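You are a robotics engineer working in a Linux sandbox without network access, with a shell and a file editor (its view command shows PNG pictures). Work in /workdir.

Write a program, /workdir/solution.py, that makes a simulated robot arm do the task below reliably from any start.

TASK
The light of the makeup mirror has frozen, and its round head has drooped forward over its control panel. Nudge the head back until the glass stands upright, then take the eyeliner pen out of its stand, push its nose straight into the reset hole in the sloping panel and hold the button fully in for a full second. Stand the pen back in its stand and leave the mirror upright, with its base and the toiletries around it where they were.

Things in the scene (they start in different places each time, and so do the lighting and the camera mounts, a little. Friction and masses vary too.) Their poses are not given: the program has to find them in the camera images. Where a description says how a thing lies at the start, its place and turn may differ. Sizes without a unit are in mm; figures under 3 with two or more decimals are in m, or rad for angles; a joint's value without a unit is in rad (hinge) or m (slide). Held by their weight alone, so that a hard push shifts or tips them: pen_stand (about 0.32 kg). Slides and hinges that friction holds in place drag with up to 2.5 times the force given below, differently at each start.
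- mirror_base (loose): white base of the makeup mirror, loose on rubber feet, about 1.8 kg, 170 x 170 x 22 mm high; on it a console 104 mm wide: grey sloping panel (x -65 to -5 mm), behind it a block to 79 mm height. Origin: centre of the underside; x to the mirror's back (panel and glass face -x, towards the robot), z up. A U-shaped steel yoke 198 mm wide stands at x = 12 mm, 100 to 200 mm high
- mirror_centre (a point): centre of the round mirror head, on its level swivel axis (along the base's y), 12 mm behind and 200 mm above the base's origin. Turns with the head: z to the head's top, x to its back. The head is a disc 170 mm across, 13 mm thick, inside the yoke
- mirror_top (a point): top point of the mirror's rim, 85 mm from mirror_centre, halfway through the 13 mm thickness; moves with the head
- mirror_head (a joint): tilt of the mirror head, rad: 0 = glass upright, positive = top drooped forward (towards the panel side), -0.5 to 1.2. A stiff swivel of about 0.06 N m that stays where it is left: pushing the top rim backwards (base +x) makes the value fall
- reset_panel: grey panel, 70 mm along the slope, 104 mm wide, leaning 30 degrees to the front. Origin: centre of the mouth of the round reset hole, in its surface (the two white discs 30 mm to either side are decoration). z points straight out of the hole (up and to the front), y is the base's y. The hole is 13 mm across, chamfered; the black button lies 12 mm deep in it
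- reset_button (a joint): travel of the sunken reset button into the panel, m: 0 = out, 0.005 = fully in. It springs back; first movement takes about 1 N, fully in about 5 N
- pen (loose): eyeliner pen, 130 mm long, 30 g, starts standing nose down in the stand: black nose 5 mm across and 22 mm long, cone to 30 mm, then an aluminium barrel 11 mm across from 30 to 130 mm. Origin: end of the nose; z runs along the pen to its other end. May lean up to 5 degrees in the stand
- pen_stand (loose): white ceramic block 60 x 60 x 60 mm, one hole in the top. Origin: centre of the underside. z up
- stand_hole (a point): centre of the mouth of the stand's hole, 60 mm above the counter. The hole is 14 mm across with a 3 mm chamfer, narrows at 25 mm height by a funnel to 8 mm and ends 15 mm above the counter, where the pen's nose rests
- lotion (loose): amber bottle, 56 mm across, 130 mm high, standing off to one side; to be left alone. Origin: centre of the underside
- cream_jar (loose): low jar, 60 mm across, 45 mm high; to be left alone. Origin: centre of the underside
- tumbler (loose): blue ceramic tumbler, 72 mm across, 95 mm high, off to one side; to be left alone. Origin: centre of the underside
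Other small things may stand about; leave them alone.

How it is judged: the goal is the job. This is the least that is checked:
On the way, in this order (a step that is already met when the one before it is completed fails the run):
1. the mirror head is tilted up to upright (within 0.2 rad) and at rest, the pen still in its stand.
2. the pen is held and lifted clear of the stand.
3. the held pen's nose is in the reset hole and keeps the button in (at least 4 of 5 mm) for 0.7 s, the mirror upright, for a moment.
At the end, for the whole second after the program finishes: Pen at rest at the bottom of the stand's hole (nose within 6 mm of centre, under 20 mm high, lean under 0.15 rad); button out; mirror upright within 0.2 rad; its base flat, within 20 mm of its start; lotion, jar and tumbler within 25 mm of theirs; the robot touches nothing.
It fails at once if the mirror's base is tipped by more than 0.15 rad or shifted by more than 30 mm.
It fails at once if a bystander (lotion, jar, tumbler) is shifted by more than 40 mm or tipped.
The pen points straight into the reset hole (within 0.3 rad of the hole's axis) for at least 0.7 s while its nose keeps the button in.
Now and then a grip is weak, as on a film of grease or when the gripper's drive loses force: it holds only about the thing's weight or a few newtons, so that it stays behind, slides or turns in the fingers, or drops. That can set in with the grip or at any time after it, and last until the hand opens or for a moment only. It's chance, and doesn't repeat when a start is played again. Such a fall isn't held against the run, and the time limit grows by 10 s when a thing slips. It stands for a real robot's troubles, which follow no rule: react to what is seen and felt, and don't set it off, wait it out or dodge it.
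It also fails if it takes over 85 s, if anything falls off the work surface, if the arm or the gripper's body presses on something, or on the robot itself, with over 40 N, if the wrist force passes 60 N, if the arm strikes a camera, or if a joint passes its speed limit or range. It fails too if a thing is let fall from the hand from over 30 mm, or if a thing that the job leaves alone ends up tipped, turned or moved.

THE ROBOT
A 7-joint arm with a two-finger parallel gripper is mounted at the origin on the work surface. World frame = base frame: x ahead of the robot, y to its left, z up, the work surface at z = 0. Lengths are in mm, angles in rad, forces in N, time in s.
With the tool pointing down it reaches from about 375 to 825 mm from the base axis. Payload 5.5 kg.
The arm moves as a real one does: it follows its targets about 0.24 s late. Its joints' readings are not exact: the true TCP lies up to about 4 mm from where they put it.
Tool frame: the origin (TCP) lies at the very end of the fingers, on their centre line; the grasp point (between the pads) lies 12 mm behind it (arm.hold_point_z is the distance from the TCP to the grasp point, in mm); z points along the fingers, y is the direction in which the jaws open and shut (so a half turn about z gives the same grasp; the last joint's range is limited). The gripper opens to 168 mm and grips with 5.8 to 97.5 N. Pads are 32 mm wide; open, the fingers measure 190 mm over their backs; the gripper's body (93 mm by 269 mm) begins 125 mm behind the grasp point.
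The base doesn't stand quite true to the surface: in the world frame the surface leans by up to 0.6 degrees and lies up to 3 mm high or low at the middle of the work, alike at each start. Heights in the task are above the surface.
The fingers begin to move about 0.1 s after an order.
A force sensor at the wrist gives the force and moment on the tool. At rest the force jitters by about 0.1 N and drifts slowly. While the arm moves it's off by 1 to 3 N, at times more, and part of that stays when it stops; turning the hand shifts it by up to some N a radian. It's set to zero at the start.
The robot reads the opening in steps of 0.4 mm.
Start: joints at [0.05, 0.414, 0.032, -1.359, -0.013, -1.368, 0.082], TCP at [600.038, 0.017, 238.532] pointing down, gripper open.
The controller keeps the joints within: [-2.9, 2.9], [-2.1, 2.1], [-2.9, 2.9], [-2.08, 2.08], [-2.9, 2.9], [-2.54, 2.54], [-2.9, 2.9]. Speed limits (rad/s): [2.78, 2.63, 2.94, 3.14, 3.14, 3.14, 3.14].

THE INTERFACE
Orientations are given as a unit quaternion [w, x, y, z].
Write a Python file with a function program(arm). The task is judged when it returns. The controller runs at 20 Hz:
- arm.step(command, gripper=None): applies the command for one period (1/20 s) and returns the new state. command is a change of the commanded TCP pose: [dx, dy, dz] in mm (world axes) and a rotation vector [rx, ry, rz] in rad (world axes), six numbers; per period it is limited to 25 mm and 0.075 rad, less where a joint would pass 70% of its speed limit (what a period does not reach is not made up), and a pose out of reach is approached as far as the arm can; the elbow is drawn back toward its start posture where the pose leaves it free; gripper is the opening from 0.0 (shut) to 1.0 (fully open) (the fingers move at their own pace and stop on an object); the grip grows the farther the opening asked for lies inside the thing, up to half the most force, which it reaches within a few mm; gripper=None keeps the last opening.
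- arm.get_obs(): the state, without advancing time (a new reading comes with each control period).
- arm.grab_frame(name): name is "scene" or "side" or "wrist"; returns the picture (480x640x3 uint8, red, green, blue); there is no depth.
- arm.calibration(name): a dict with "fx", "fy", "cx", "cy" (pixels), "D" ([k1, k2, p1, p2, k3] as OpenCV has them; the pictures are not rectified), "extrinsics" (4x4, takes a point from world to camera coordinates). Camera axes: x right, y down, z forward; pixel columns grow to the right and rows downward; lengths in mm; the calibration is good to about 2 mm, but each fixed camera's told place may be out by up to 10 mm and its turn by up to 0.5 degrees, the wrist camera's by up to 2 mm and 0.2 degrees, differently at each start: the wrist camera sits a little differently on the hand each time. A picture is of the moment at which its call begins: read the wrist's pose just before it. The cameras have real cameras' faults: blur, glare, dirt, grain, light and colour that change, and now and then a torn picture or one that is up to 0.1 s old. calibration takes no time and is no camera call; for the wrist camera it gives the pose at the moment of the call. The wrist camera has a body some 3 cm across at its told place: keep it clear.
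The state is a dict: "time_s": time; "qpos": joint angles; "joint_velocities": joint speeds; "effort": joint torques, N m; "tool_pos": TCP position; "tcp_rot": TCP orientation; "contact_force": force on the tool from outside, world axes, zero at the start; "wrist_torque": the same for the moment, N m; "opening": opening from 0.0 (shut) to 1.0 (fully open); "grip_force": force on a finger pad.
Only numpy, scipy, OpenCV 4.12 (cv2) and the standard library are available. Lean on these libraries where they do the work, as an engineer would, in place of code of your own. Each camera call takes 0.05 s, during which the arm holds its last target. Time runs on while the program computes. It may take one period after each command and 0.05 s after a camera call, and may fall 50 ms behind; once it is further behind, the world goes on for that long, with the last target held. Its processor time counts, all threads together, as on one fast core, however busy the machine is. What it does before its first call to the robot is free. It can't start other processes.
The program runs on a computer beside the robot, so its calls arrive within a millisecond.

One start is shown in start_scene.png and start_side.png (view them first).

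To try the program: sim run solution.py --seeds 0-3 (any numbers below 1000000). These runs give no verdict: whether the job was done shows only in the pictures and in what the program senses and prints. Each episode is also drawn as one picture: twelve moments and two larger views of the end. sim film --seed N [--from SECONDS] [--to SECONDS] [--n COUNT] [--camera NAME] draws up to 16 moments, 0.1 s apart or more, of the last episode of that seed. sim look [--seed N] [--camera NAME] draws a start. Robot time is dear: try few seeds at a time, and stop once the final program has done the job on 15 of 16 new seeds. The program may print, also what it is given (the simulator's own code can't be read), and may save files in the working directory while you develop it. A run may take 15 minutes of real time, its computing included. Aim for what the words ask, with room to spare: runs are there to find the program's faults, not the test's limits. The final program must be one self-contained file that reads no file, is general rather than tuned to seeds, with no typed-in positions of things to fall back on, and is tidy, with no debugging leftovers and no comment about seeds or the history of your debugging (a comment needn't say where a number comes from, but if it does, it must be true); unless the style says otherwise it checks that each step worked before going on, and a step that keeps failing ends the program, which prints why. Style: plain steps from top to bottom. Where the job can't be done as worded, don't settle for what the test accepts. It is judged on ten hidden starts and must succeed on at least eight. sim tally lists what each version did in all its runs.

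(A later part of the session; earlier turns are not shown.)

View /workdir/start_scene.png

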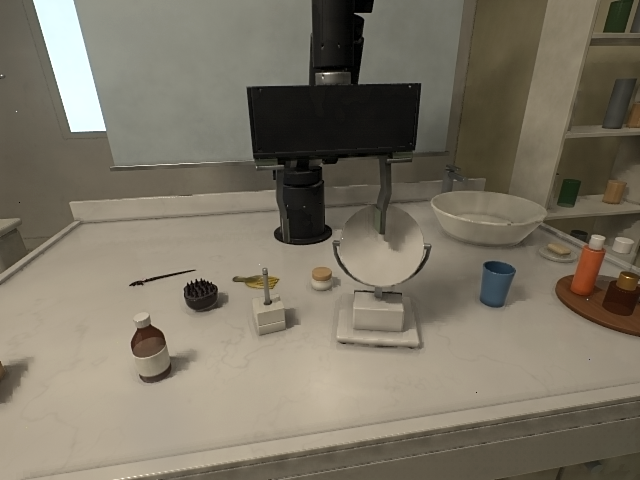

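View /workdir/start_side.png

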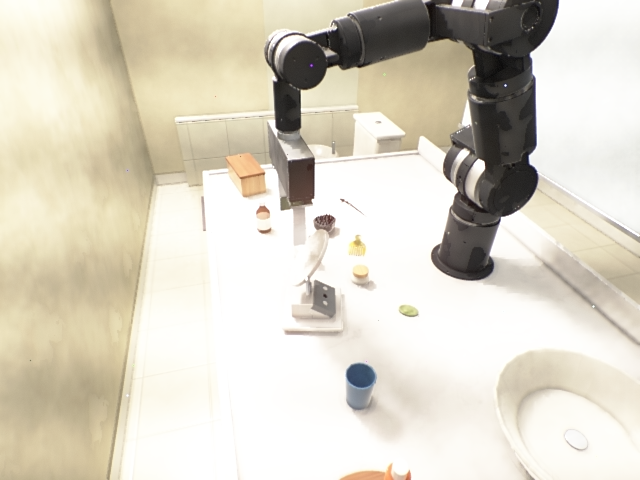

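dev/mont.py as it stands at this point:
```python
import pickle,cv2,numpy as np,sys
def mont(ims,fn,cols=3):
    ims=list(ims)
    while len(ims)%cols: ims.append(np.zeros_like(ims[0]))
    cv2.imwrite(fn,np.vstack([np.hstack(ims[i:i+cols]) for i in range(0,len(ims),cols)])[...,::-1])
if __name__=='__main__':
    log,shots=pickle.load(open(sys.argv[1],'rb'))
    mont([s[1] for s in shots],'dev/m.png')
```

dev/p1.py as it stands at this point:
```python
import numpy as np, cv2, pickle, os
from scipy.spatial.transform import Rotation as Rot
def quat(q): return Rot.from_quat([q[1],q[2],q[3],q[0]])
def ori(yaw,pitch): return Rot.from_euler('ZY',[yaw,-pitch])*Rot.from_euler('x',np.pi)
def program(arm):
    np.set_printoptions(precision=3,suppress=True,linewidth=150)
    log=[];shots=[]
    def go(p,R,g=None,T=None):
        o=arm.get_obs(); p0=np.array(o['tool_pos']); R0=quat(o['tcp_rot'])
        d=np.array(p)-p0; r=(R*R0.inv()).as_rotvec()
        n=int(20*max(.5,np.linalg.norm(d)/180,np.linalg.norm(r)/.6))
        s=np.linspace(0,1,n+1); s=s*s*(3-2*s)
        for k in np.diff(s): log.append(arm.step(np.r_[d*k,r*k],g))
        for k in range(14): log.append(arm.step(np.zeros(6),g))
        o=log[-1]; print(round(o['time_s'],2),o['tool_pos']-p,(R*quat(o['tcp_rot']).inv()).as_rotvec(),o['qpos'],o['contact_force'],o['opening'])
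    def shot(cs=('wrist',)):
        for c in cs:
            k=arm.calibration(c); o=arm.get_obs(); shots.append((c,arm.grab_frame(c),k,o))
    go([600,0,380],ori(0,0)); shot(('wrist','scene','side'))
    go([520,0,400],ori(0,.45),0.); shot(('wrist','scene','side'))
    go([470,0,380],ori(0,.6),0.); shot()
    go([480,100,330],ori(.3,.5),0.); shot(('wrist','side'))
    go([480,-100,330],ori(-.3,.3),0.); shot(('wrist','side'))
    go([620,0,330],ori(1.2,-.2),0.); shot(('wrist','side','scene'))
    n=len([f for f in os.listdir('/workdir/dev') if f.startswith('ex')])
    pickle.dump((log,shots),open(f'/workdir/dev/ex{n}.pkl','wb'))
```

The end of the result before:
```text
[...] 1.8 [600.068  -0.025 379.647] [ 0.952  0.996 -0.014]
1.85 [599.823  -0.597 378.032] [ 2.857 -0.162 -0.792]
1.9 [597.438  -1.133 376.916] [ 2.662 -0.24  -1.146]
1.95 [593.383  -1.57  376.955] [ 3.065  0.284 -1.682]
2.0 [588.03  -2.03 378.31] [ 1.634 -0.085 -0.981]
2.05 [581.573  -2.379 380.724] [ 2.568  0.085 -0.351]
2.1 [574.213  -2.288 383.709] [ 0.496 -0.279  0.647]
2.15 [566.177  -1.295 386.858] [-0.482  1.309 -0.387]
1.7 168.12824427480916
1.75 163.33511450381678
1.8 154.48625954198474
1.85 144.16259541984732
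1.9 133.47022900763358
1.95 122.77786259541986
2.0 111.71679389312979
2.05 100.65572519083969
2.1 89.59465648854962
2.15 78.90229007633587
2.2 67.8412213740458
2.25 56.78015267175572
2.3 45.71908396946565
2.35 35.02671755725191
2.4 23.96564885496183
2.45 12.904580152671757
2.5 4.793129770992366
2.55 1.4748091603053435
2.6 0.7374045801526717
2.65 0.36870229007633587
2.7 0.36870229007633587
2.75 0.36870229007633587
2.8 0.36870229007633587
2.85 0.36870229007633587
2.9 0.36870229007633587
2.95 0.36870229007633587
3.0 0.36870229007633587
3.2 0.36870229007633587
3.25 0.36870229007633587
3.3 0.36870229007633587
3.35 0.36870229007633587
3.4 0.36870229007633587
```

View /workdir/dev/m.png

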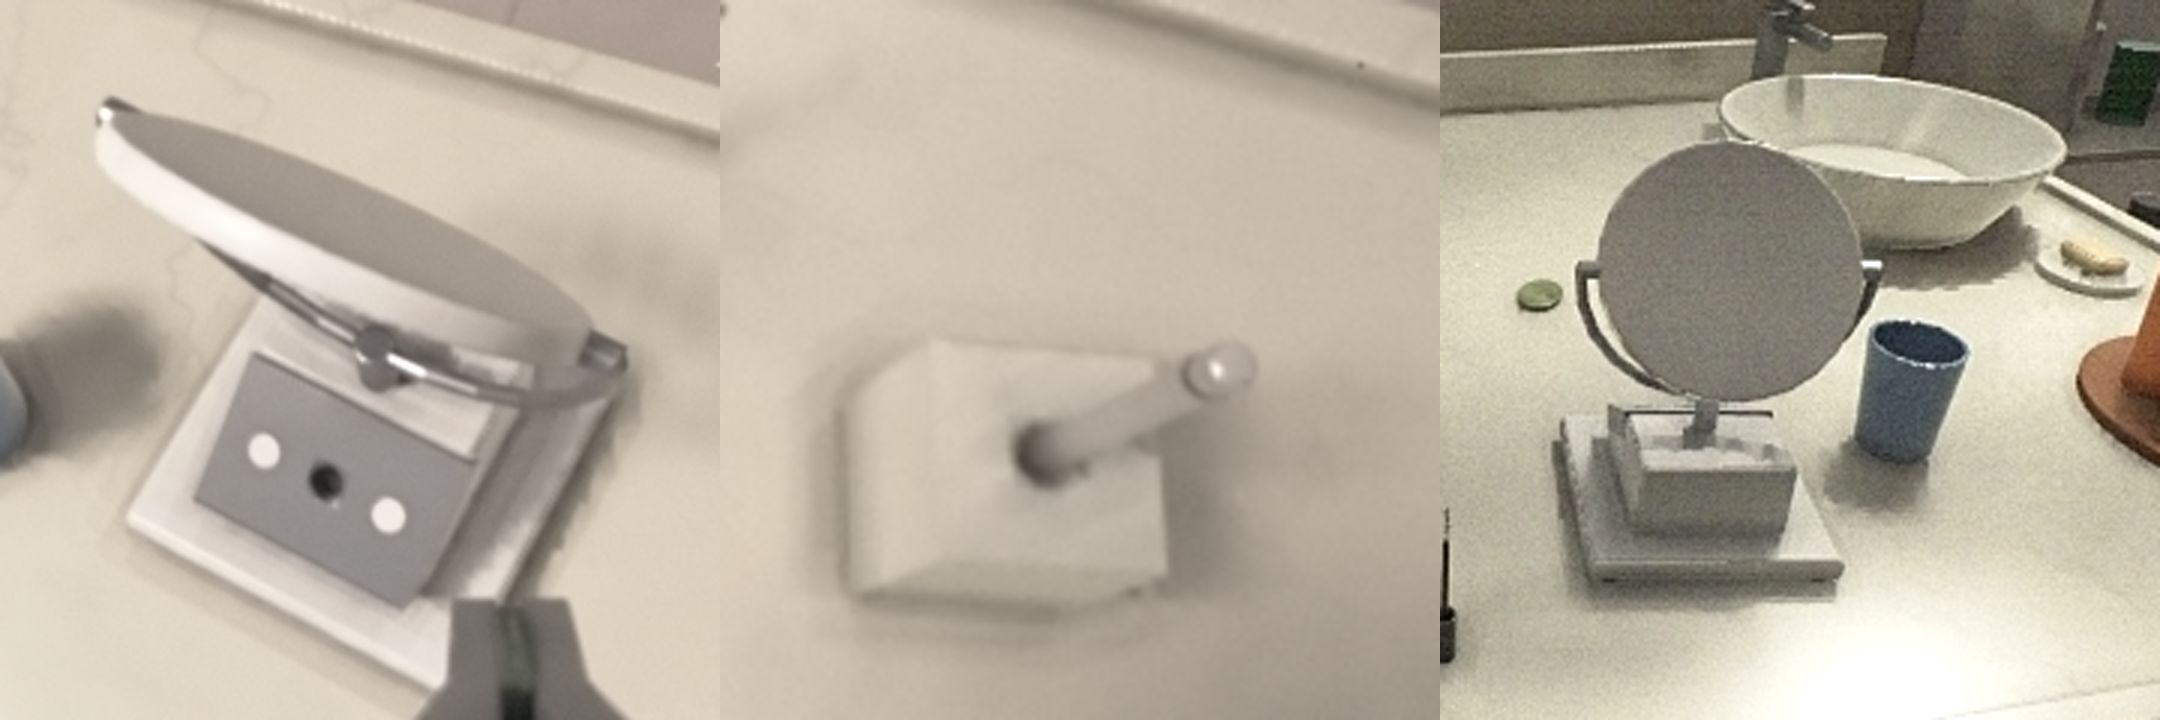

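```bash
cd /workdir; cat > dev/tri.py <<'E'
import pickle,cv2,numpy as np
from scipy.optimize import least_squares
from scipy.spatial.transform import Rotation as Rot
np.set_printoptions(precision=2,suppress=True,linewidth=150)
log,shots=pickle.load(open('dev/ex0.pkl','rb'))
s=1920/1725
init={3:[(136,667),(157,671),(179,675)],6:[(136,1099),(156,1102),(176,1105)],7:[(797,1052),(816,1061),(835,1071)],9:[(30,1538),(55,1535),(79,1532)]}
def proj(k,P):
    E=np.array(k['extrinsics']);K=np.array([[k['fx'],0,k['cx']],[0,k['fy'],k['cy']],[0,0,1]])
    return cv2.projectPoints(np.array(P,float).reshape(-1,3),cv2.Rodrigues(E[:3,:3])[0],E[:3,3],K,np.array(k['D']))[0].reshape(-1,2)
obs={}
for i,pts in init.items():
    g=cv2.cvtColor(shots[i][1],cv2.COLOR_RGB2GRAY).astype(np.float32);r=[]
    for j,(u,v) in enumerate(pts):
        u=int(u*s)%640;v=int(v*s)%480
        w=g[v-9:v+10,u-9:u+10]*(1 if j!=1 else -1);m=w>(w.max()+np.percentile(w,30))/2
        yy,xx=np.nonzero(m);r.append((u-9+xx.mean(),v-9+yy.mean()));print(i,j,m.sum(),w.max(),np.percentile(w,30))
    obs[i]=r
X=[]
for j in range(3):
    r=least_squares(lambda p:np.concatenate([proj(shots[i][2],p)[0]-obs[i][j] for i in obs]),[600,150,60]);print(r.x,r.fun);X.append(r.x)
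print(np.linalg.norm(X[0]-X[2]))
c=(X[0]+X[2])/2;d=X[0]-X[2];yaw=np.arctan2(-d[0],d[1]);R=Rot.from_euler('z',yaw).as_matrix();O=c-R@[-35,0,0];O[2]=c[2]-61;print(yaw,O)
from mont import mont
ims=[]
for i in (0,3,6,7,4,5):
    im=cv2.resize(shots[i][1],None,fx=2,fy=2,interpolation=cv2.INTER_CUBIC)
    t=np.linspace(0,6.283,60);th=.55
    L=[[[-85,-85,22],[-85,85,22],[85,85,22],[85,-85,22]],[[-65,-52,43.5],[-65,52,43.5],[-5,52,78.5],[-5,-52,78.5]]]
    for e in(-6.5,6.5):L.append(np.c_[12-85*np.cos(t)*np.sin(th)+e*np.cos(th),85*np.sin(t),200+85*np.cos(t)*np.cos(th)+e*np.sin(th)])
    for l in L: cv2.polylines(im,[np.int32((proj(shots[i][2],np.array(l)@R.T+O)*2+.5)*16)],True,(255,0,0),1,cv2.LINE_AA,4)
    u,v=np.int32(proj(shots[i][2],O+[0,0,130])[0]*2);u=np.clip(u,300,980);v=np.clip(v,300,660)
    ims.append(im[v-300:v+300,u-300:u+300])
mont(ims,'dev/m.png')
Q=np.array([o['qpos'] for o in log]);P=np.array([o['tool_pos'] for o in log])
M=np.eye(3)[None];Ms=[]
for i,a in enumerate('zyzyzyz'):
    M=M@Rot.from_euler(a,[1,1,1,-1,1,-1,1][i]*Q[:,i]).as_matrix();Ms.append(M)
A=np.concatenate([np.tile(np.eye(3)[None,:,2:],(len(Q),1,1)),Ms[0][:,:,:2],Ms[2],Ms[4],Ms[6][:,:,2:]],2).reshape(-1,10)
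x,res,*_=np.linalg.lstsq(A,P.ravel(),rcond=None);print(x,np.sqrt(res/len(A)))
A=np.concatenate([np.tile(np.eye(3)[None,:,2:],(len(Q),1,1)),Ms[1][:,:,:2],Ms[2],Ms[3][:,:,:1],Ms[4],Ms[5][:,:,:2],Ms[6][:,:,2:]],2).reshape(-1,13)
x,res,*_=np.linalg.lstsq(A,P.ravel(),rcond=None);print(x,np.sqrt(res/len(A)))
E
python3 dev/tri.py
```

View /workdir/dev/m.png

```text
3 0 73 239.0 153.0
3 1 76 -44.0 -151.0
3 2 78 242.0 146.0
6 0 80 244.0 159.0
6 1 83 -37.0 -160.0
6 2 83 244.0 158.0
7 0 89 236.0 146.0
7 1 95 -35.0 -146.0
7 2 98 238.0 143.0
9 0 94 235.0 144.0
9 1 100 -48.0 -149.0
9 2 98 240.0 152.0
[584.24 235.06  61.3 ] [ 0.38 -0.    0.3  -0.05 -0.38 -1.67  0.62  1.33]
[579.82 206.12  58.59] [ 0.39 -0.07  0.38 -0.07 -0.43 -1.52  0.54  1.3 ]
[572.99 175.83  61.23] [ 0.53  0.    0.27 -0.12 -0.45 -1.53  0.55  1.29]
60.285756552905646
-0.1876564319947789 [613.   198.91   0.27]
[334.98  -0.    99.8    0.   -82.68 471.96  -0.   -59.84 413.7  444.35] [0.]
[334.98  -0.    99.8   -0.   -82.68 471.96  -0.    -0.   -29.92 413.7    0.   -29.92 444.35] []
```

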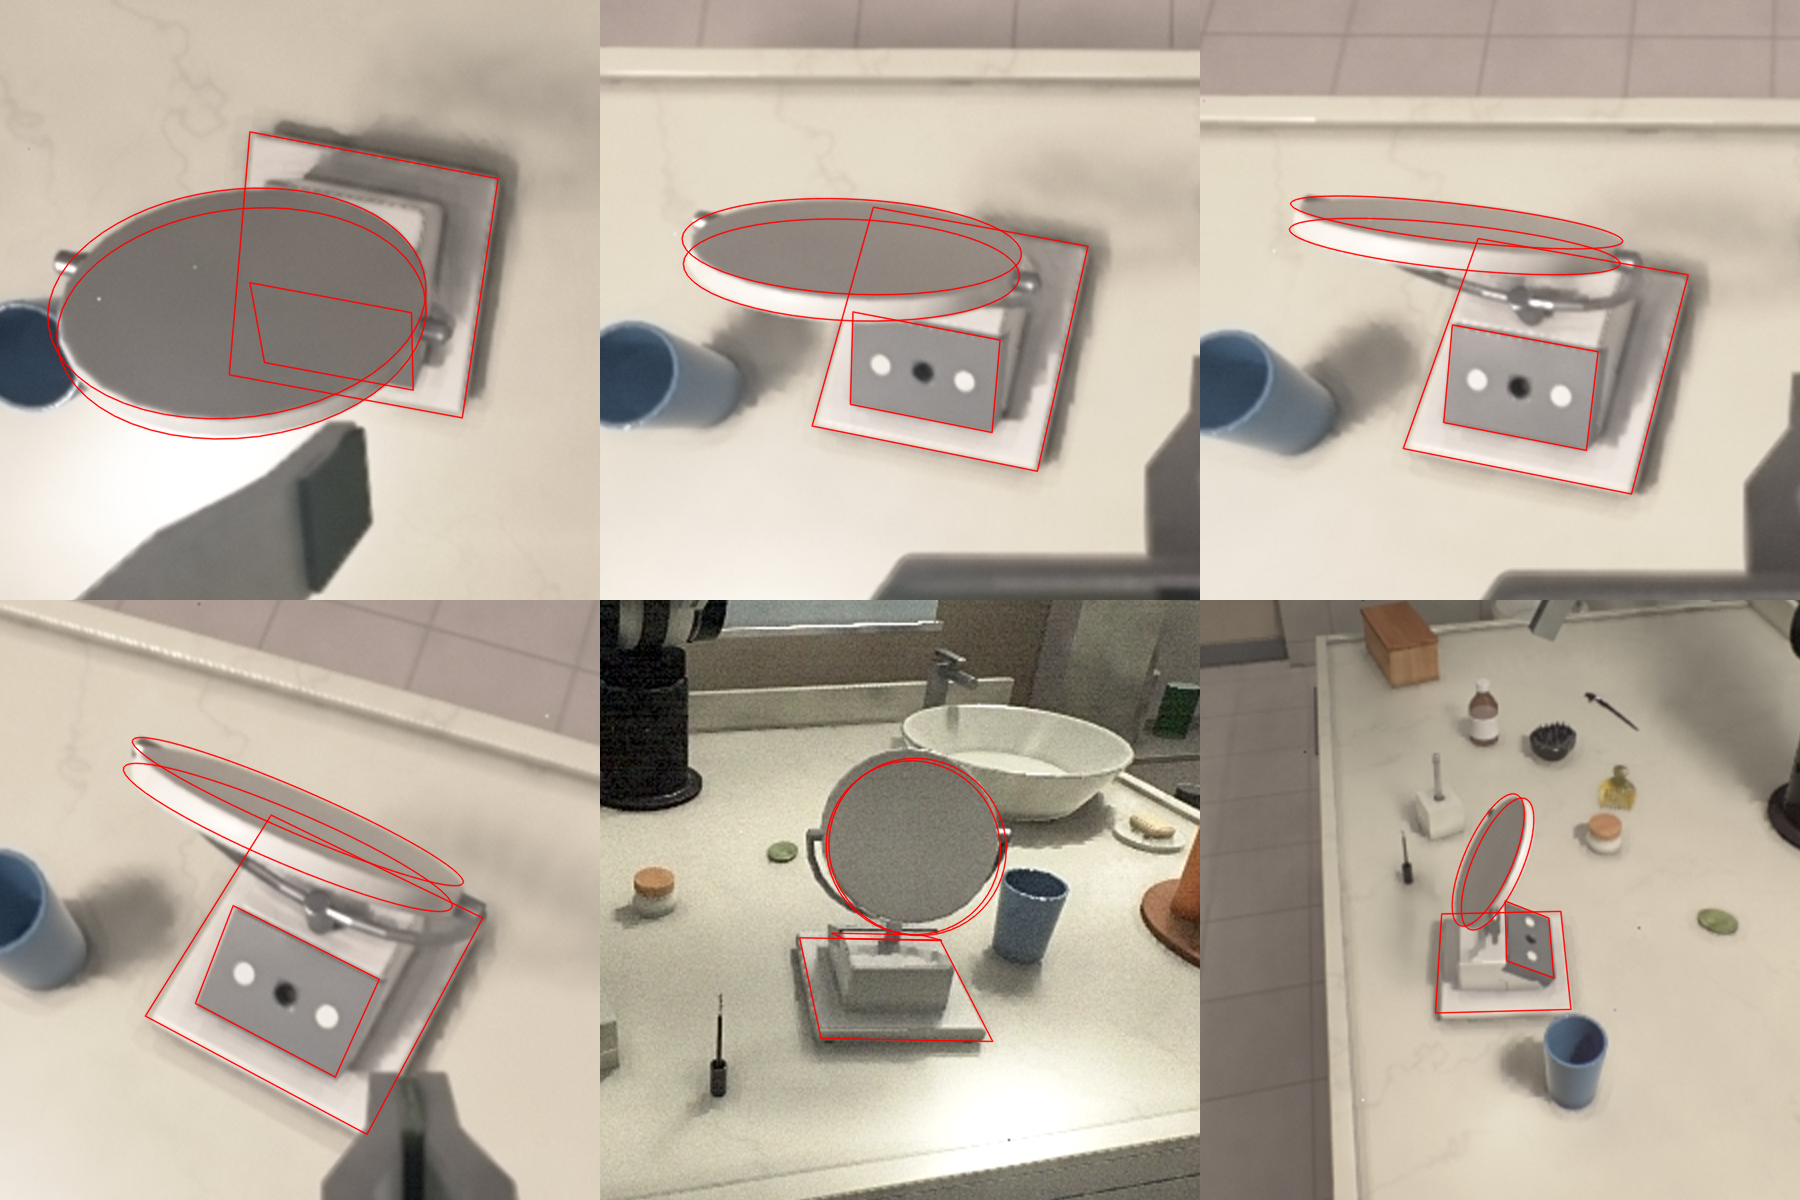

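```bash
cd /workdir; python3 - <<'E'
s=open('dev/p1.py').read()
a=s.index("    go([600,0,380]");b=s.index("    n=len(")
s=s[:a]+"""    go([600,0,370],ori(0,0.),0.); shot(('wrist','scene','side'))
    go([500,0,380],ori(0,.5),0.); shot()
    import time
    pickle.dump((log,shots),open(f'/workdir/dev/ov_{int(shots[0][1].sum())}.pkl','wb'))
"""
s=s.replace("range(14)","range(9)").replace("; print(round(o['time_s'],2),o['tool_pos']-p,(R*quat(o['tcp_rot']).inv()).as_rotvec(),o['qpos'],o['contact_force'],o['opening'])","")
open('dev/p2.py','w').write(s)
E
sim run dev/p2.py --seeds 1-12 | grep -v drawn; cd dev; python3 - <<'E'
import glob,pickle
from mont import mont
mont([pickle.load(open(f,'rb'))[1][3][1] for f in sorted(glob.glob('ov_*'))],'m.png')
E
```

View /workdir/dev/m.png

```text
seed 1: ran (3.9 s)
  peaks (forces smoothed over 0.04 s; joint_speed as a share of its limit): {'wrist_N': 2.17, 'joint_speed': 0.44}
seed 2: ran (3.9 s)
  peaks (forces smoothed over 0.04 s; joint_speed as a share of its limit): {'wrist_N': 2.17, 'joint_speed': 0.44}
seed 3: ran (3.9 s)
  peaks (forces smoothed over 0.04 s; joint_speed as a share of its limit): {'wrist_N': 2.17, 'joint_speed': 0.44}
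seed 4: ran (3.9 s)
  peaks (forces smoothed over 0.04 s; joint_speed as a share of its limit): {'wrist_N': 2.17, 'joint_speed': 0.44}
seed 5: ran (3.9 s)
  peaks (forces smoothed over 0.04 s; joint_speed as a share of its limit): {'wrist_N': 2.17, 'joint_speed': 0.44}
seed 6: ran (3.9 s)
  peaks (forces smoothed over 0.04 s; joint_speed as a share of its limit): {'wrist_N': 2.17, 'joint_speed': 0.44}
seed 7: ran (3.9 s)
  peaks (forces smoothed over 0.04 s; joint_speed as a share of its limit): {'wrist_N': 2.17, 'joint_speed': 0.44}
seed 8: ran (3.9 s)
  peaks (forces smoothed over 0.04 s; joint_speed as a share of its limit): {'wrist_N': 2.17, 'joint_speed': 0.44}
seed 9: ran (3.9 s)
  peaks (forces smoothed over 0.04 s; joint_speed as a share of its limit): {'wrist_N': 2.18, 'joint_speed': 0.44}
seed 10: ran (3.9 s)
  peaks (forces smoothed over 0.04 s; joint_speed as a share of its limit): {'wrist_N': 2.17, 'joint_speed': 0.44}
seed 11: ran (3.9 s)
  peaks (forces smoothed over 0.04 s; joint_speed as a share of its limit): {'wrist_N': 2.17, 'joint_speed': 0.44}
seed 12: ran (3.9 s)
  peaks (forces smoothed over 0.04 s; joint_speed as a share of its limit): {'wrist_N': 2.17, 'joint_speed': 0.44}
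12 run
```

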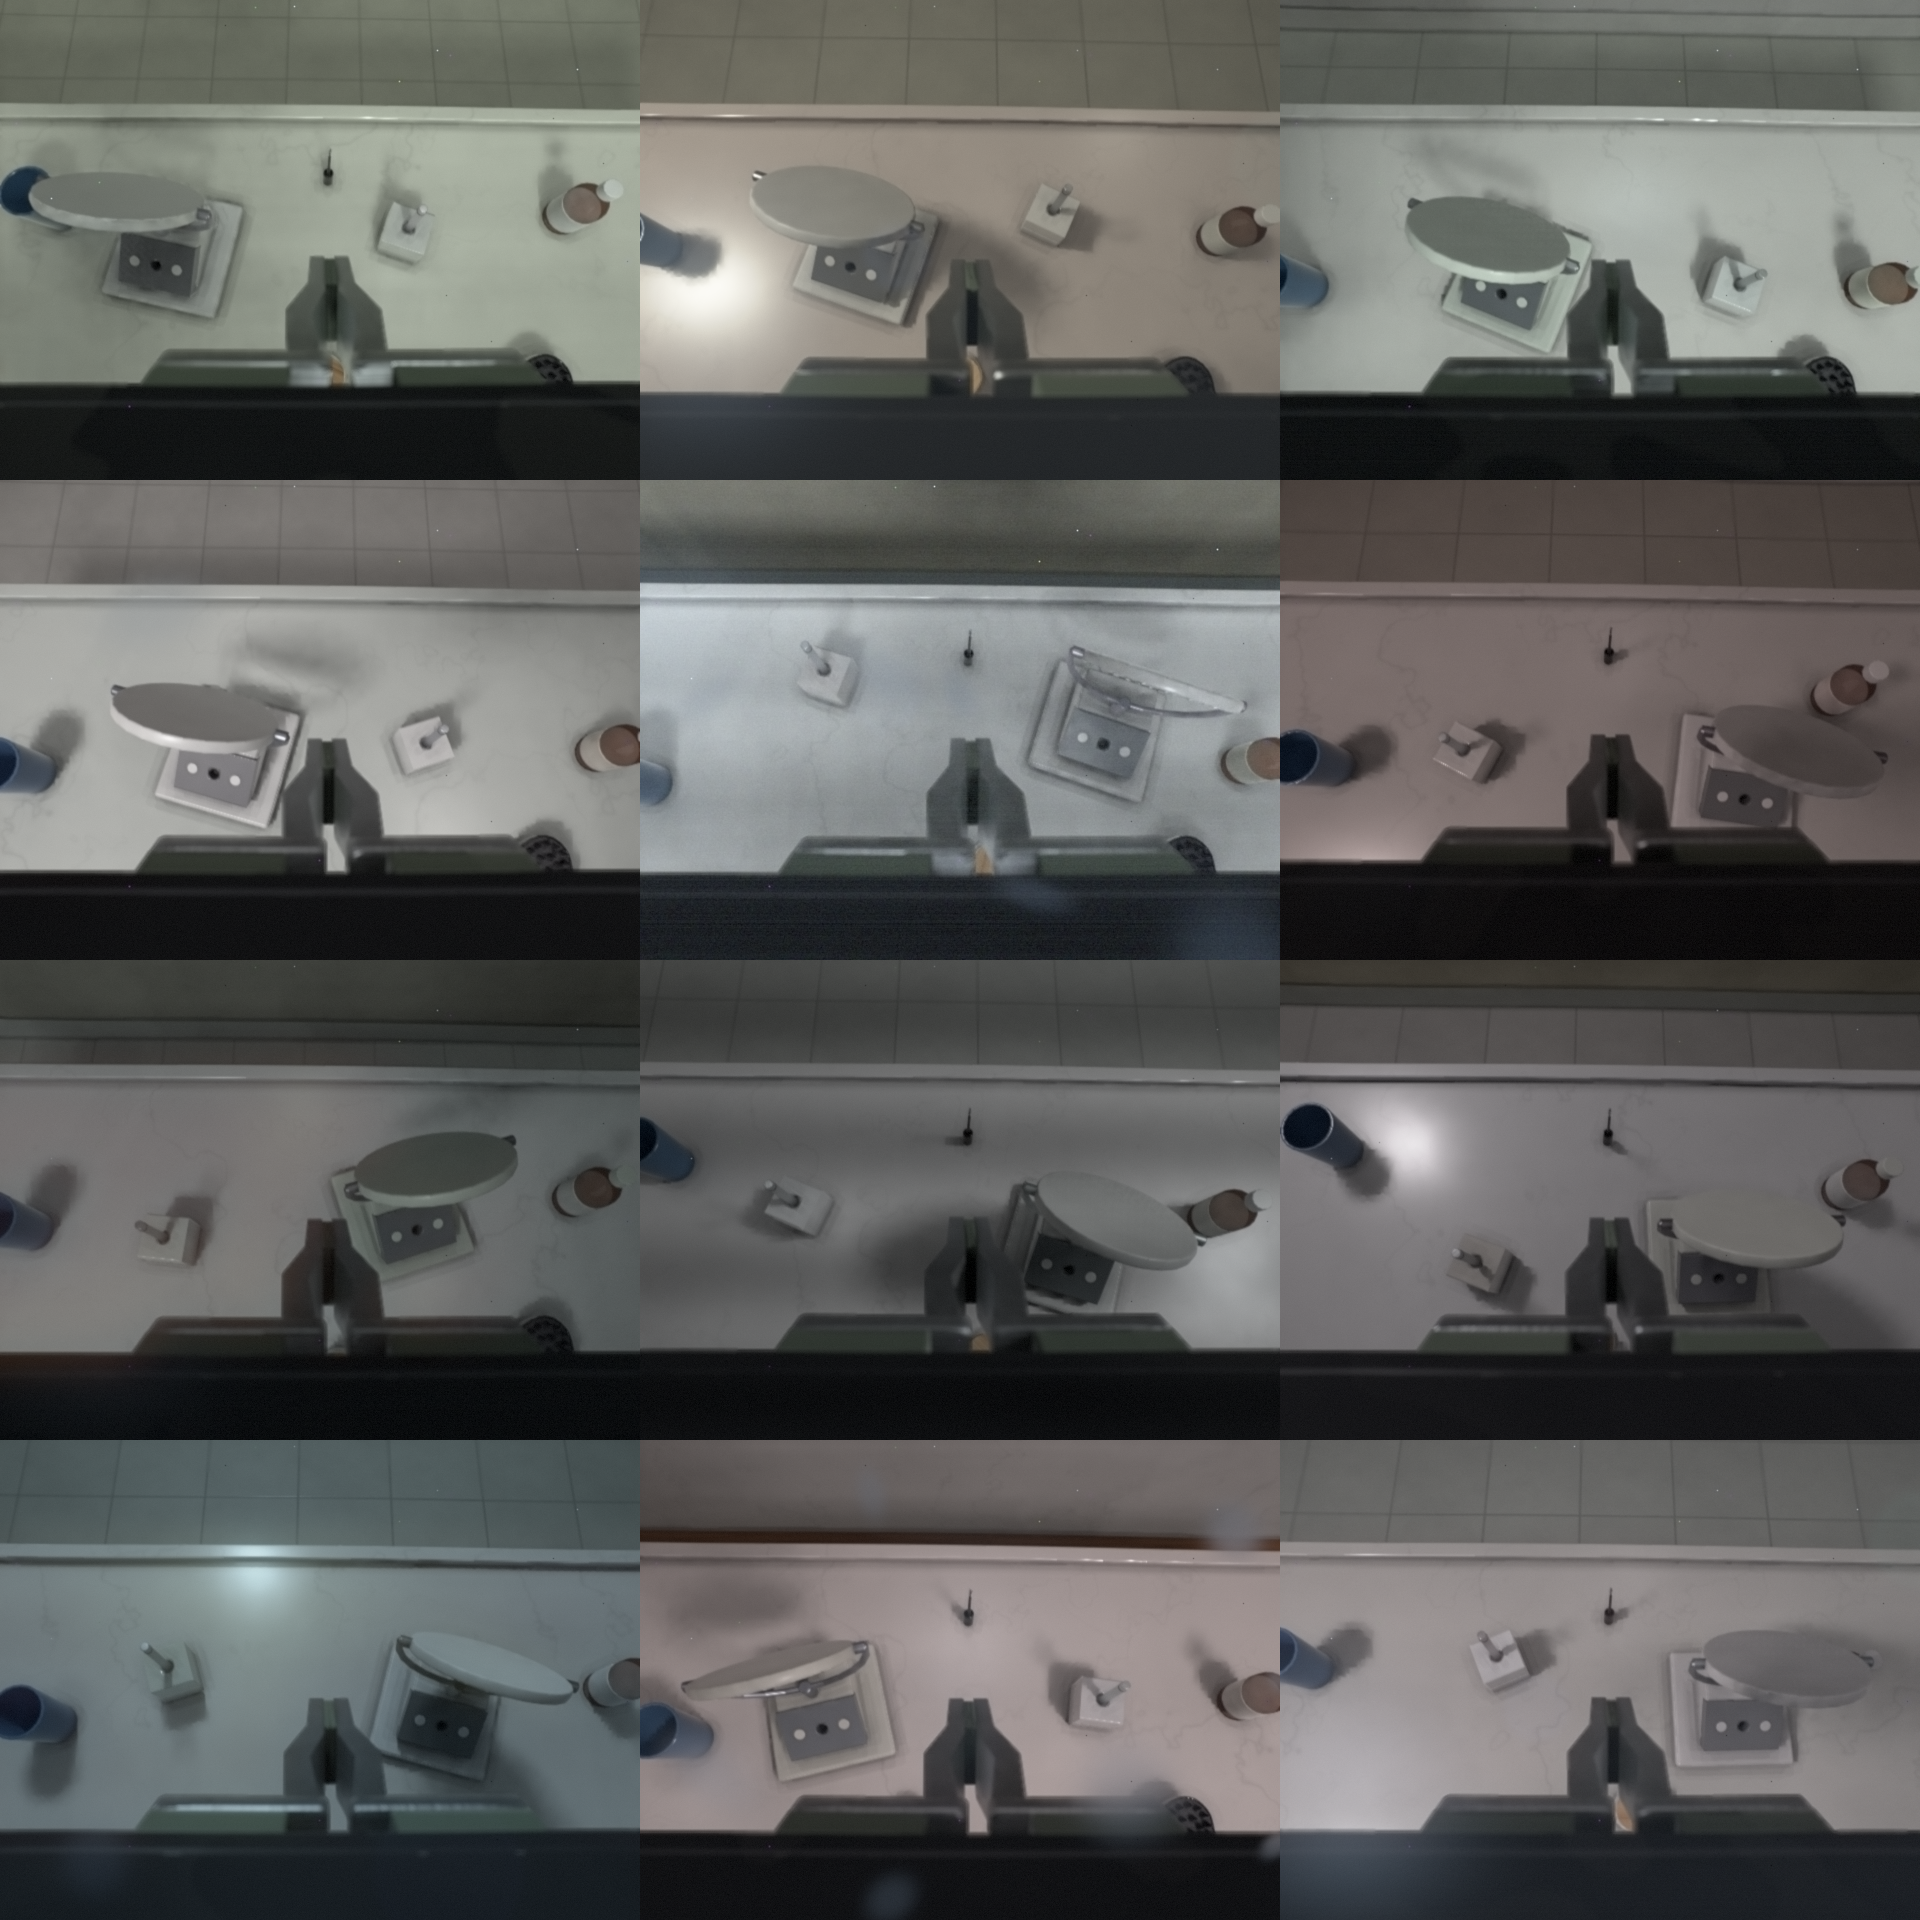

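```bash
cd /workdir; cat > dev/percep.py <<'E'
import cv2
import numpy as np
from scipy.optimize import differential_evolution
from scipy.spatial.transform import Rotation

cv2.setNumThreads(1)
UP = np.array([0.0, 0.0, 1.0])
SLOPE = np.radians(30)
HOLE = np.array([-35.0, 0.0, 61.5])
UPHILL = np.array([np.cos(SLOPE), 0, np.sin(SLOPE)])
OUTWARD = np.array([-np.sin(SLOPE), 0, np.cos(SLOPE)])
ACROSS = np.array([0.0, 1.0, 0.0])
SWIVEL = np.array([12.0, 0.0, 200.0])


def unit(v):
    return v / np.linalg.norm(v, axis=-1, keepdims=True)


class View:
    def __init__(self, image, calib, hand=None):
        self.K = np.array([[calib["fx"], 0, calib["cx"]], [0, calib["fy"], calib["cy"]], [0, 0, 1]])
        E = np.array(calib["extrinsics"])
        self.P = (self.K @ E[:3]).astype(np.float32)
        self.eye = -E[:3, :3].T @ E[:3, 3]
        image = cv2.undistort(image, self.K, np.array(calib["D"]))
        self.image = image
        log = np.log(image.astype(np.float32) + 8)
        self.grey = cv2.transform(log, np.full((1, 3), 1 / 3))
        log = cv2.GaussianBlur(log, (0, 0), 0.9)
        gx = cv2.Sobel(log, -1, 1, 0, scale=1 / 8)
        gy = cv2.Sobel(log, -1, 0, 1, scale=1 / 8)
        xx, yy, xy = (cv2.transform(m, np.ones((1, 3))) for m in (gx * gx, gy * gy, gx * gy))
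        energy = xx + yy
        floor = 3 * np.median(energy[::4, ::4]) + 2e-5
        weight = 1 / (0.5 * energy + cv2.GaussianBlur(energy, (0, 0), 2.5) + floor)
        self.free = np.ones(energy.shape, np.float32)
        if hand is not None:
            for corners in hand:
                cv2.fillConvexPoly(self.free, cv2.convexHull(np.int32(self.project(corners))), 0)
        weight *= self.free
        self.edges = cv2.merge([(xx - yy) * weight, 2 * xy * weight])

    def project(self, points):
        h = points @ self.P[:, :3].T + self.P[:, 3]
        return h[..., :2] / h[..., 2:]

    def sample(self, field, points):
        return cv2.remap(field, self.project(points).astype(np.float32), None, cv2.INTER_LINEAR)

    def support(self, points, tangents, weights):
        a = self.project(points).astype(np.float32)
        d = self.project(points + tangents) - a
        e = cv2.remap(self.edges, a, None, cv2.INTER_LINEAR)
        dx, dy = d[..., 0], d[..., 1]
        along = (e[..., 0] * (dy * dy - dx * dx) - e[..., 1] * 2 * dx * dy) / (dx * dx + dy * dy + 1e-9)
        weights = np.broadcast_to(weights, along.shape)
        return (np.maximum(along, 0) * weights).sum(1) / (weights.sum(1) + 1e-9)


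def hand_outline(obs):
    R = Rotation.from_quat(obs["tcp_rot"], scalar_first=True)
    gap = obs["opening"] * 84
    parts = [[(x, s * (gap + y), z) for x in (-18, 18) for y, z in ((-1, 3), (14, 3), (14, -20), (-1, -125), (26, -125), (26, -45))]
             for s in (-1, 1)]
    parts.append([(x, y, z) for x in (-46, 52) for y in (-135, 135) for z in (-120, -160)])
    return [R.apply(p) + obs["tool_pos"] for p in parts]


def line(a, b, n):
    a, b = np.array(a, float), np.array(b, float)
    return np.stack([np.linspace(a, b, 2 * n + 1)[1::2], np.tile(unit(b - a), (n, 1))])


def circle(centre, u, v, radius, n):
    t = np.linspace(0, 2 * np.pi, n, endpoint=False)[:, None]
    return np.stack([centre + radius * (np.cos(t) * u + np.sin(t) * v), np.cos(t) * v - np.sin(t) * u])


def polygon(corners, n):
    return np.hstack([line(a, b, n) for a, b in zip(corners, np.roll(corners, 1, 0))])


def turn(vectors, yaw):
    """vectors (M,3) or (N,M,3), yaw (N,)"""
    c, s = np.cos(yaw)[:, None], np.sin(yaw)[:, None]
    x, y, z = np.moveaxis(vectors, -1, 0)
    return np.stack(np.broadcast_arrays(c * x - s * y, s * x + c * y, z), -1)


def placed(wire, poses):
    return turn(wire[0], poses[:, 3]) + poses[:, None, :3], turn(wire[1], poses[:, 3])


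SQUARE = np.array([(1, 1), (1, -1), (-1, -1), (-1, 1)])
PANEL_WIRE = np.hstack([polygon([HOLE + 35 * a * UPHILL + 52 * b * ACROSS for a, b in SQUARE], 12)]
                       + [circle(HOLE + y * ACROSS, UPHILL, ACROSS, 7, 20) for y in (-30, 30)])


def panel_score(view, poses):
    return view.support(*placed(PANEL_WIRE, poses), 1.0)


def stand_wire(n):
    """Edges of the block, with the two face normals that meet at each point."""
    wires, faces = [circle(60 * UP, *np.eye(3)[:2], 9.5, 2 * n)], [(UP, UP)] * (2 * n)
    for x, y in ((1, 0), (0, 1), (-1, 0), (0, -1)):
        out, side = np.array([x, y, 0]), np.array([-y, x, 0])
        a, b = 30 * (out - side), 30 * (out + side)
        wires += [line(a + 60 * UP, b + 60 * UP, n), line(a, b, n // 2), line(b, b + 60 * UP, n // 2)]
        faces += [(out, UP)] * n + [(out, out)] * (n // 2) + [(out, side)] * (n // 2)
    return np.hstack(wires), np.array(faces).swapaxes(0, 1)


def stand_score(view, poses, wire=stand_wire(12)):
    edges, faces = wire
    eye = turn((view.eye - poses[:, :3])[:, None], -poses[:, 3])[:, 0]
    seen = [eye @ n.T > (edges[0] * n).sum(1) for n in faces]
    return view.support(*placed(edges, poses), seen[0] | seen[1])


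def rod_score(view, tips, axes, stations):
    """stations: distances from the nose"""
    radius = np.interp(stations, [22, 30], [2.5, 5.5])[:, None]
    side = unit(np.cross(axes, tips - view.eye))[:, None]
    spine = tips[:, None] + stations[:, None] * axes[:, None]
    return view.support(np.hstack([spine + radius * side, spine - radius * side]), axes[:, None], 1.0)


def standing_pen_score(view, stand, leans):
    axes = unit(np.c_[leans, np.ones(len(leans))])
    return rod_score(view, stand[..., :3] + 38 * UP - 23 * axes, axes, np.arange(52, 129, 4.0))


def head_score(view, mirror, tilts):
    t = np.linspace(0, 2 * np.pi, 60, endpoint=False)[:, None]
    s, c = np.sin(tilts)[:, None, None], np.cos(tilts)[:, None, None]
    top, back = c * UP - s * [1, 0, 0], s * UP + c * [1, 0, 0]
    radial = np.cos(t) * top + np.sin(t) * ACROSS
    tangents = np.cos(t) * ACROSS - np.sin(t) * top
    frame = Rotation.from_euler("z", mirror[3])
    sight = frame.inv().apply(view.eye - mirror[:3]) - SWIVEL - 85 * radial
    rim_seen = (sight * radial).sum(-1) > 0
    points = np.hstack([SWIVEL + 85 * radial + 6.5 * f * back for f in (-1, 1)])
    seen = np.hstack([rim_seen | ((sight * back).sum(-1) * f > 6.5) for f in (-1, 1)])
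    R = frame.as_matrix().T
    return view.support(points @ R + mirror[:3], np.hstack([tangents, tangents]) @ R, seen)


def best_fit(score, centre, reach, size=15, rounds=40):
    centre, reach = np.array(centre, float), np.array(reach, float)
    fit = differential_evolution(lambda p: -score(p.T), np.c_[centre - reach, centre + reach], x0=centre, popsize=size,
                                 maxiter=rounds, tol=0.002, recombination=0.9, vectorized=True, updating="deferred", polish=False, seed=0)
    return fit.x, -fit.fun


def mean_over(views, score, *args):
    return lambda p: np.mean([score(v, *args, p) for v in views], 0)


def grid(*axes):
    return np.stack(np.meshgrid(*axes, indexing="ij"), -1).reshape(-1, len(axes)).astype(np.float32)


def scan(score, poses):
    return np.concatenate([score(part) for part in np.array_split(poses, len(poses) // 2000 + 1)])


def peaks(poses, scores, count, apart):
    found = []
    for _ in range(count):
        found.append(poses[np.argmax(scores)])
        scores = np.where(np.linalg.norm(poses[:, :2] - found[-1][:2], axis=1) < apart, -np.inf, scores)
    return found


def blobs(view, inner, outer):
    return (cv2.GaussianBlur(view.grey, (0, 0), inner) - cv2.GaussianBlur(view.grey, (0, 0), outer)) * view.free


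def find_mirror(view):
    spots = blobs(view, 2, 5)
    marks = np.float32([HOLE + 30 * ACROSS, HOLE - 30 * ACROSS, HOLE])
    def pattern(poses):
        return (view.sample(spots, turn(marks, poses[:, 3]) + poses[:, None, :3]) * [1, 1, -0.5]).min(1)
    poses = grid(np.arange(450, 800, 4), np.arange(-350, 350, 4), [0], np.arange(-0.8, 0.81, 0.1))
    fits = [best_fit(mean_over([view], panel_score), p, [6, 6, 4, 0.15], 10, 25) for p in peaks(poses, scan(pattern, poses), 2, 20)]
    return max(fits, key=lambda f: f[1]), fits


def find_stand(views, mirror):
    poses = grid(np.arange(450, 800, 4), np.arange(-350, 350, 4), [mirror[2]], [0])
    poses = poses[np.linalg.norm(poses[:, :2] - mirror[:2], axis=1) > 140]
    dark = np.mean([-v.sample(blobs(v, 3, 8), (poses[:, :3] + 60 * UP).reshape(-1, 1, 3))[:, 0] for v in views], 0)
    pen = mean_over(views, lambda v, p: standing_pen_score(v, p, np.zeros((len(p), 2))))
    coarse = stand_wire(4)
    fits = []
    spots = poses[dark > np.percentile(dark, 90)]
    trials = np.repeat(spots, 12, 0)
    trials[:, 3] = np.tile(np.arange(12) * np.pi / 24, len(spots))
    sc = scan(mean_over(views, lambda v, p: stand_score(v, p, coarse)), trials)
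    for p in peaks(trials, sc, 4, 15):
        pose, q = best_fit(mean_over(views, stand_score), p, [6, 6, 5, 0.15], 8, 20)
        lean, r = best_fit(mean_over(views, standing_pen_score, pose), [0, 0], [0.1, 0.1], 10, 10)
        fits.append((pose, lean, q, r))
    return fits
E
cat > dev/t1.py <<'E'
import glob,pickle,time,sys
from percep import *
from mont import mont
np.set_printoptions(precision=2,suppress=True,linewidth=170)
ims=[]
def dots(im,v,P,c):
    for u in v.project(P.reshape(-1,3)): cv2.circle(im,tuple(np.int32(u*16)),8,c,-1,cv2.LINE_AA,4)
for f in sorted(glob.glob('ov_*')):
    log,shots=pickle.load(open(f,'rb'))
    t=time.process_time()
    V=[View(s[1],s[2],hand_outline(s[3]) if s[0]=='wrist' else None) for s in shots];t1=time.process_time()
    (m,q),fits=find_mirror(V[3]);t2=time.process_time()
    T=np.arange(-.5,1.2,.02);S=[head_score(v,m,T) for v in V]
    print(f,m,[round(x[1],2) for x in fits],'tilt',np.array([(T[s.argmax()],s.max()) for s in S]).ravel(),T[(S[0]+S[3]).argmax()].round(2));t3=time.process_time()
    fs=find_stand([V[0],V[3]],m);t4=time.process_time()
    for x in fs: print('    ',x[0],x[1],round(x[2],2),round(x[3],2))
    print('    t',np.diff([t,t1,t2,t3,t4]))
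    im=(V[3].image*(.6+.4*V[3].free[...,None])*1.3).clip(0,255).astype(np.uint8);dots(im,V[3],placed(PANEL_WIRE,m[None])[0],(255,0,0))
    b=max(fs,key=lambda x:x[2]+x[3]);dots(im,V[3],placed(stand_wire(12)[0],b[0][None])[0],(255,0,0))
    ims.append(im[100:400])
mont(ims,'m.png')
E
cd dev; OMP_NUM_THREADS=1 python3 t1.py
```

View /workdir/dev/m.png

```text
ov_101707006.pkl [658.92 181.17   3.82  -0.28] [np.float64(0.21), np.float64(0.17)] tilt [-0.16  0.2   0.72  0.19 -0.02  0.18  0.06  0.22] 0.04
     [ 629.2  -117.32   -0.86    1.25] [-0.01 -0.02] 0.54 0.28
     [ 672.78 -108.7    -0.94    1.34] [-0.05  0.1 ] 0.26 0.24
     [ 666.68 -347.91    3.07    1.44] [0.08 0.09] 0.23 0.09
     [ 664.65 -129.87   -0.33    1.2 ] [-0.09 -0.  ] 0.22 0.24
    t [0.05 0.1  0.01 0.17]
ov_103734520.pkl [ 688.82 -109.18   -3.97    0.35] [np.float64(0.14), np.float64(0.21)] tilt [1.04 0.15 0.2  0.12 0.   0.15 0.34 0.17] 0.48
     [646.79  69.69  -5.2    1.25] [0.1  0.04] 0.27 0.35
     [630.08  68.23  -0.58   1.29] [-0.   -0.04] 0.27 0.14
     [643.16  29.57  -7.82   1.13] [-0.1  -0.01] 0.2 0.36
     [609.08 350.12  -1.73  -0.11] [-0.1   0.07] 0.19 0.31
    t [0.04 0.1  0.01 0.17]
ov_107259421.pkl [690.34 277.79   0.47   0.62] [np.float64(0.11), np.float64(0.12)] tilt [ 1.08  0.11  0.18  0.19  0.5   0.09 -0.1   0.08] 1.08
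     [ 550.43 -183.08   -4.4     1.12] [0.07 0.1 ] 0.27 0.13
     [613.68  61.54   1.63   1.07] [0.1  0.06] 0.18 0.31
     [641.88 139.36   3.93   1.22] [0.04 0.06] 0.21 0.16
     [644.72 113.66   2.98   1.01] [0.1  0.09] 0.17 0.28
    t [0.03 0.1  0.01 0.18]
ov_107524166.pkl [687.58 280.01  -3.98   0.55] [np.float64(0.1), np.float64(0.12)] tilt [1.18 0.06 0.18 0.18 0.16 0.17 0.5  0.11] 0.66
     [617.89  61.94  -8.09   1.3 ] [-0.1  -0.03] 0.29 0.5
     [ 580.32 -140.5    -4.45    0.29] [0.02 0.03] 0.4 0.3
     [629.76  78.1   -4.38   1.18] [ 0.1  -0.09] 0.24 0.28
     [642.28  62.57  -2.86   0.11] [0.1 0.1] 0.22 0.29
    t [0.03 0.1  0.01 0.16]
ov_111622844.pkl [ 658.   -315.4    -3.98   -0.33] [np.float64(0.24), np.float64(0.14)] tilt [ 1.14  0.05 -0.48  0.1   1.18  0.15  0.1   0.11] 1.12
     [685.51 197.61  -3.75   1.28] [-0. -0.] 0.47 0.34
     [ 680.01 -165.42   -4.03    1.06] [-0.1  -0.04] 0.25 0.22
     [ 675.11 -160.86   -8.71    1.26] [0.1  0.07] 0.27 0.2
     [ 658.15 -155.58   -0.16    1.17] [-0.01  0.06] 0.26 0.24
    t [0.03 0.1  0.01 0.17]
ov_68094566.pkl [ 708.04 -327.86   -3.92    0.37] [np.float64(0.18), np.float64(0.19)] tilt [-0.22  0.1   0.98  0.14 -0.48  0.21  0.38  0.12] 0.38
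     [570.2  189.48  -2.86   1.11] [ 0.02 -0.05] 0.3 0.33
     [ 605.57 -165.51   -6.4     1.44] [0.06 0.05] 0.22 0.3
     [ 601.68 -135.34   -8.27    1.43] [-0.  -0.1] 0.2 0.28
     [ 600.72 -196.41    0.75    0.04] [0.08 0.1 ] 0.18 0.25
    t [0.03 0.1  0.01 0.18]
ov_71250612.pkl [ 650.66 -350.35    0.41    0.25] [np.float64(0.17), np.float64(0.23)] tilt [0.38 0.06 0.64 0.12 0.36 0.23 0.88 0.09] 0.88
     [650.6  -44.72   2.22   0.27] [-0.07  0.02] 0.25 0.27
     [623.88 -52.36   4.88   0.3 ] [-0.06  0.07] 0.26 0.15
     [ 674.19 -135.43   -1.49    0.28] [0.  0.1] 0.23 0.28
     [638.74 -41.5    5.38   0.29] [-0.04  0.09] 0.27 0.29
    t [0.04 0.1  0.01 0.19]
ov_73476641.pkl [648.79 -49.81  -3.97   0.46] [np.float64(0.08), np.float64(0.11)] tilt [-0.1   0.22  1.16  0.19  0.86  0.14  0.96  0.14] -0.1
     [610.2  235.47  -5.74   1.18] [-0.01 -0.03] 0.41 0.36
     [ 596.58 -346.67    0.95    1.42] [0.09 0.04] 0.2 0.11
     [619.26 274.3   -4.15   1.44] [ 0.09 -0.04] 0.15 0.1
     [605.53 252.49  -2.15   0.71] [-0.   -0.09] 0.16 0.21
    t [0.03 0.1  0.01 0.17]
ov_76841506.pkl [ 688.06 -346.58   -3.97    0.34] [np.float64(0.15), np.float64(0.19)] tilt [-0.26  0.06 -0.18  0.1  -0.34  0.28  0.62  0.05] -0.26
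     [664.03 344.72  -8.74   0.9 ] [0.08 0.04] 0.24 0.2
     [659.16 338.09  -8.95   0.85] [0.1  0.06] 0.25 0.14
     [597.41 -89.38  -8.8    0.  ] [ 0.04 -0.04] 0.22 0.2
     [666.08 327.99  -4.14   0.88] [ 0.1  -0.08] 0.21 0.31
    t [0.03 0.1  0.01 0.19]
ov_84204696.pkl [ 665.82 -135.27    3.67   -0.27] [np.float64(0.15), np.float64(0.22)] tilt [0.   0.26 0.88 0.12 0.36 0.18 0.18 0.22] 0.0
     [631.82 216.41  -0.86   0.31] [-0.01  0.  ] 0.56 0.68
     [612.57 208.85   1.03   0.38] [ 0.1  -0.04] 0.26 0.3
     [641.25 185.23  -1.08   0.28] [-0.02  0.08] 0.24 0.14
     [601.47 188.1   -0.9    0.5 ] [0.05 0.01] 0.19 0.25
    t [0.03 0.1  0.01 0.17]
ov_93595906.pkl [666.22 157.05   2.5   -0.04] [np.float64(0.15), np.float64(0.21)] tilt [0.   0.2  1.14 0.15 0.62 0.15 0.06 0.18] 0.06
     [ 584.99 -188.57    0.94    1.36] [-0.01 -0.03] 0.34 0.35
     [ 615.03 -138.92   -1.62    0.87] [ 0.1  -0.09] 0.2 0.18
     [ 619.86 -150.81   -2.42    0.25] [ 0.02 -0.09] 0.19 0.29
     [ 598.25 -175.36   -2.29    1.36] [-0.1  -0.07] 0.18 0.32
    t [0.03 0.1  0.01 0.17]
ov_98281926.pkl [ 649.52 -128.83   -3.68    0.02] [np.float64(0.18), np.float64(0.22)] tilt [-0.08  0.39 -0.36  0.11 -0.16  0.22  0.02  0.23] -0.08
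     [646.26 148.77  -2.57   0.41] [-0. -0.] 0.71 0.55
     [653.85 133.14  -4.48   0.46] [-0.05  0.06] 0.4 0.36
     [663.65 112.73  -2.23   0.49] [-0.05  0.03] 0.34 0.27
     [672.74  94.85  -6.37   0.45] [ 0.1 -0.1] 0.29 0.21
    t [0.03 0.1  0.01 0.17]
```

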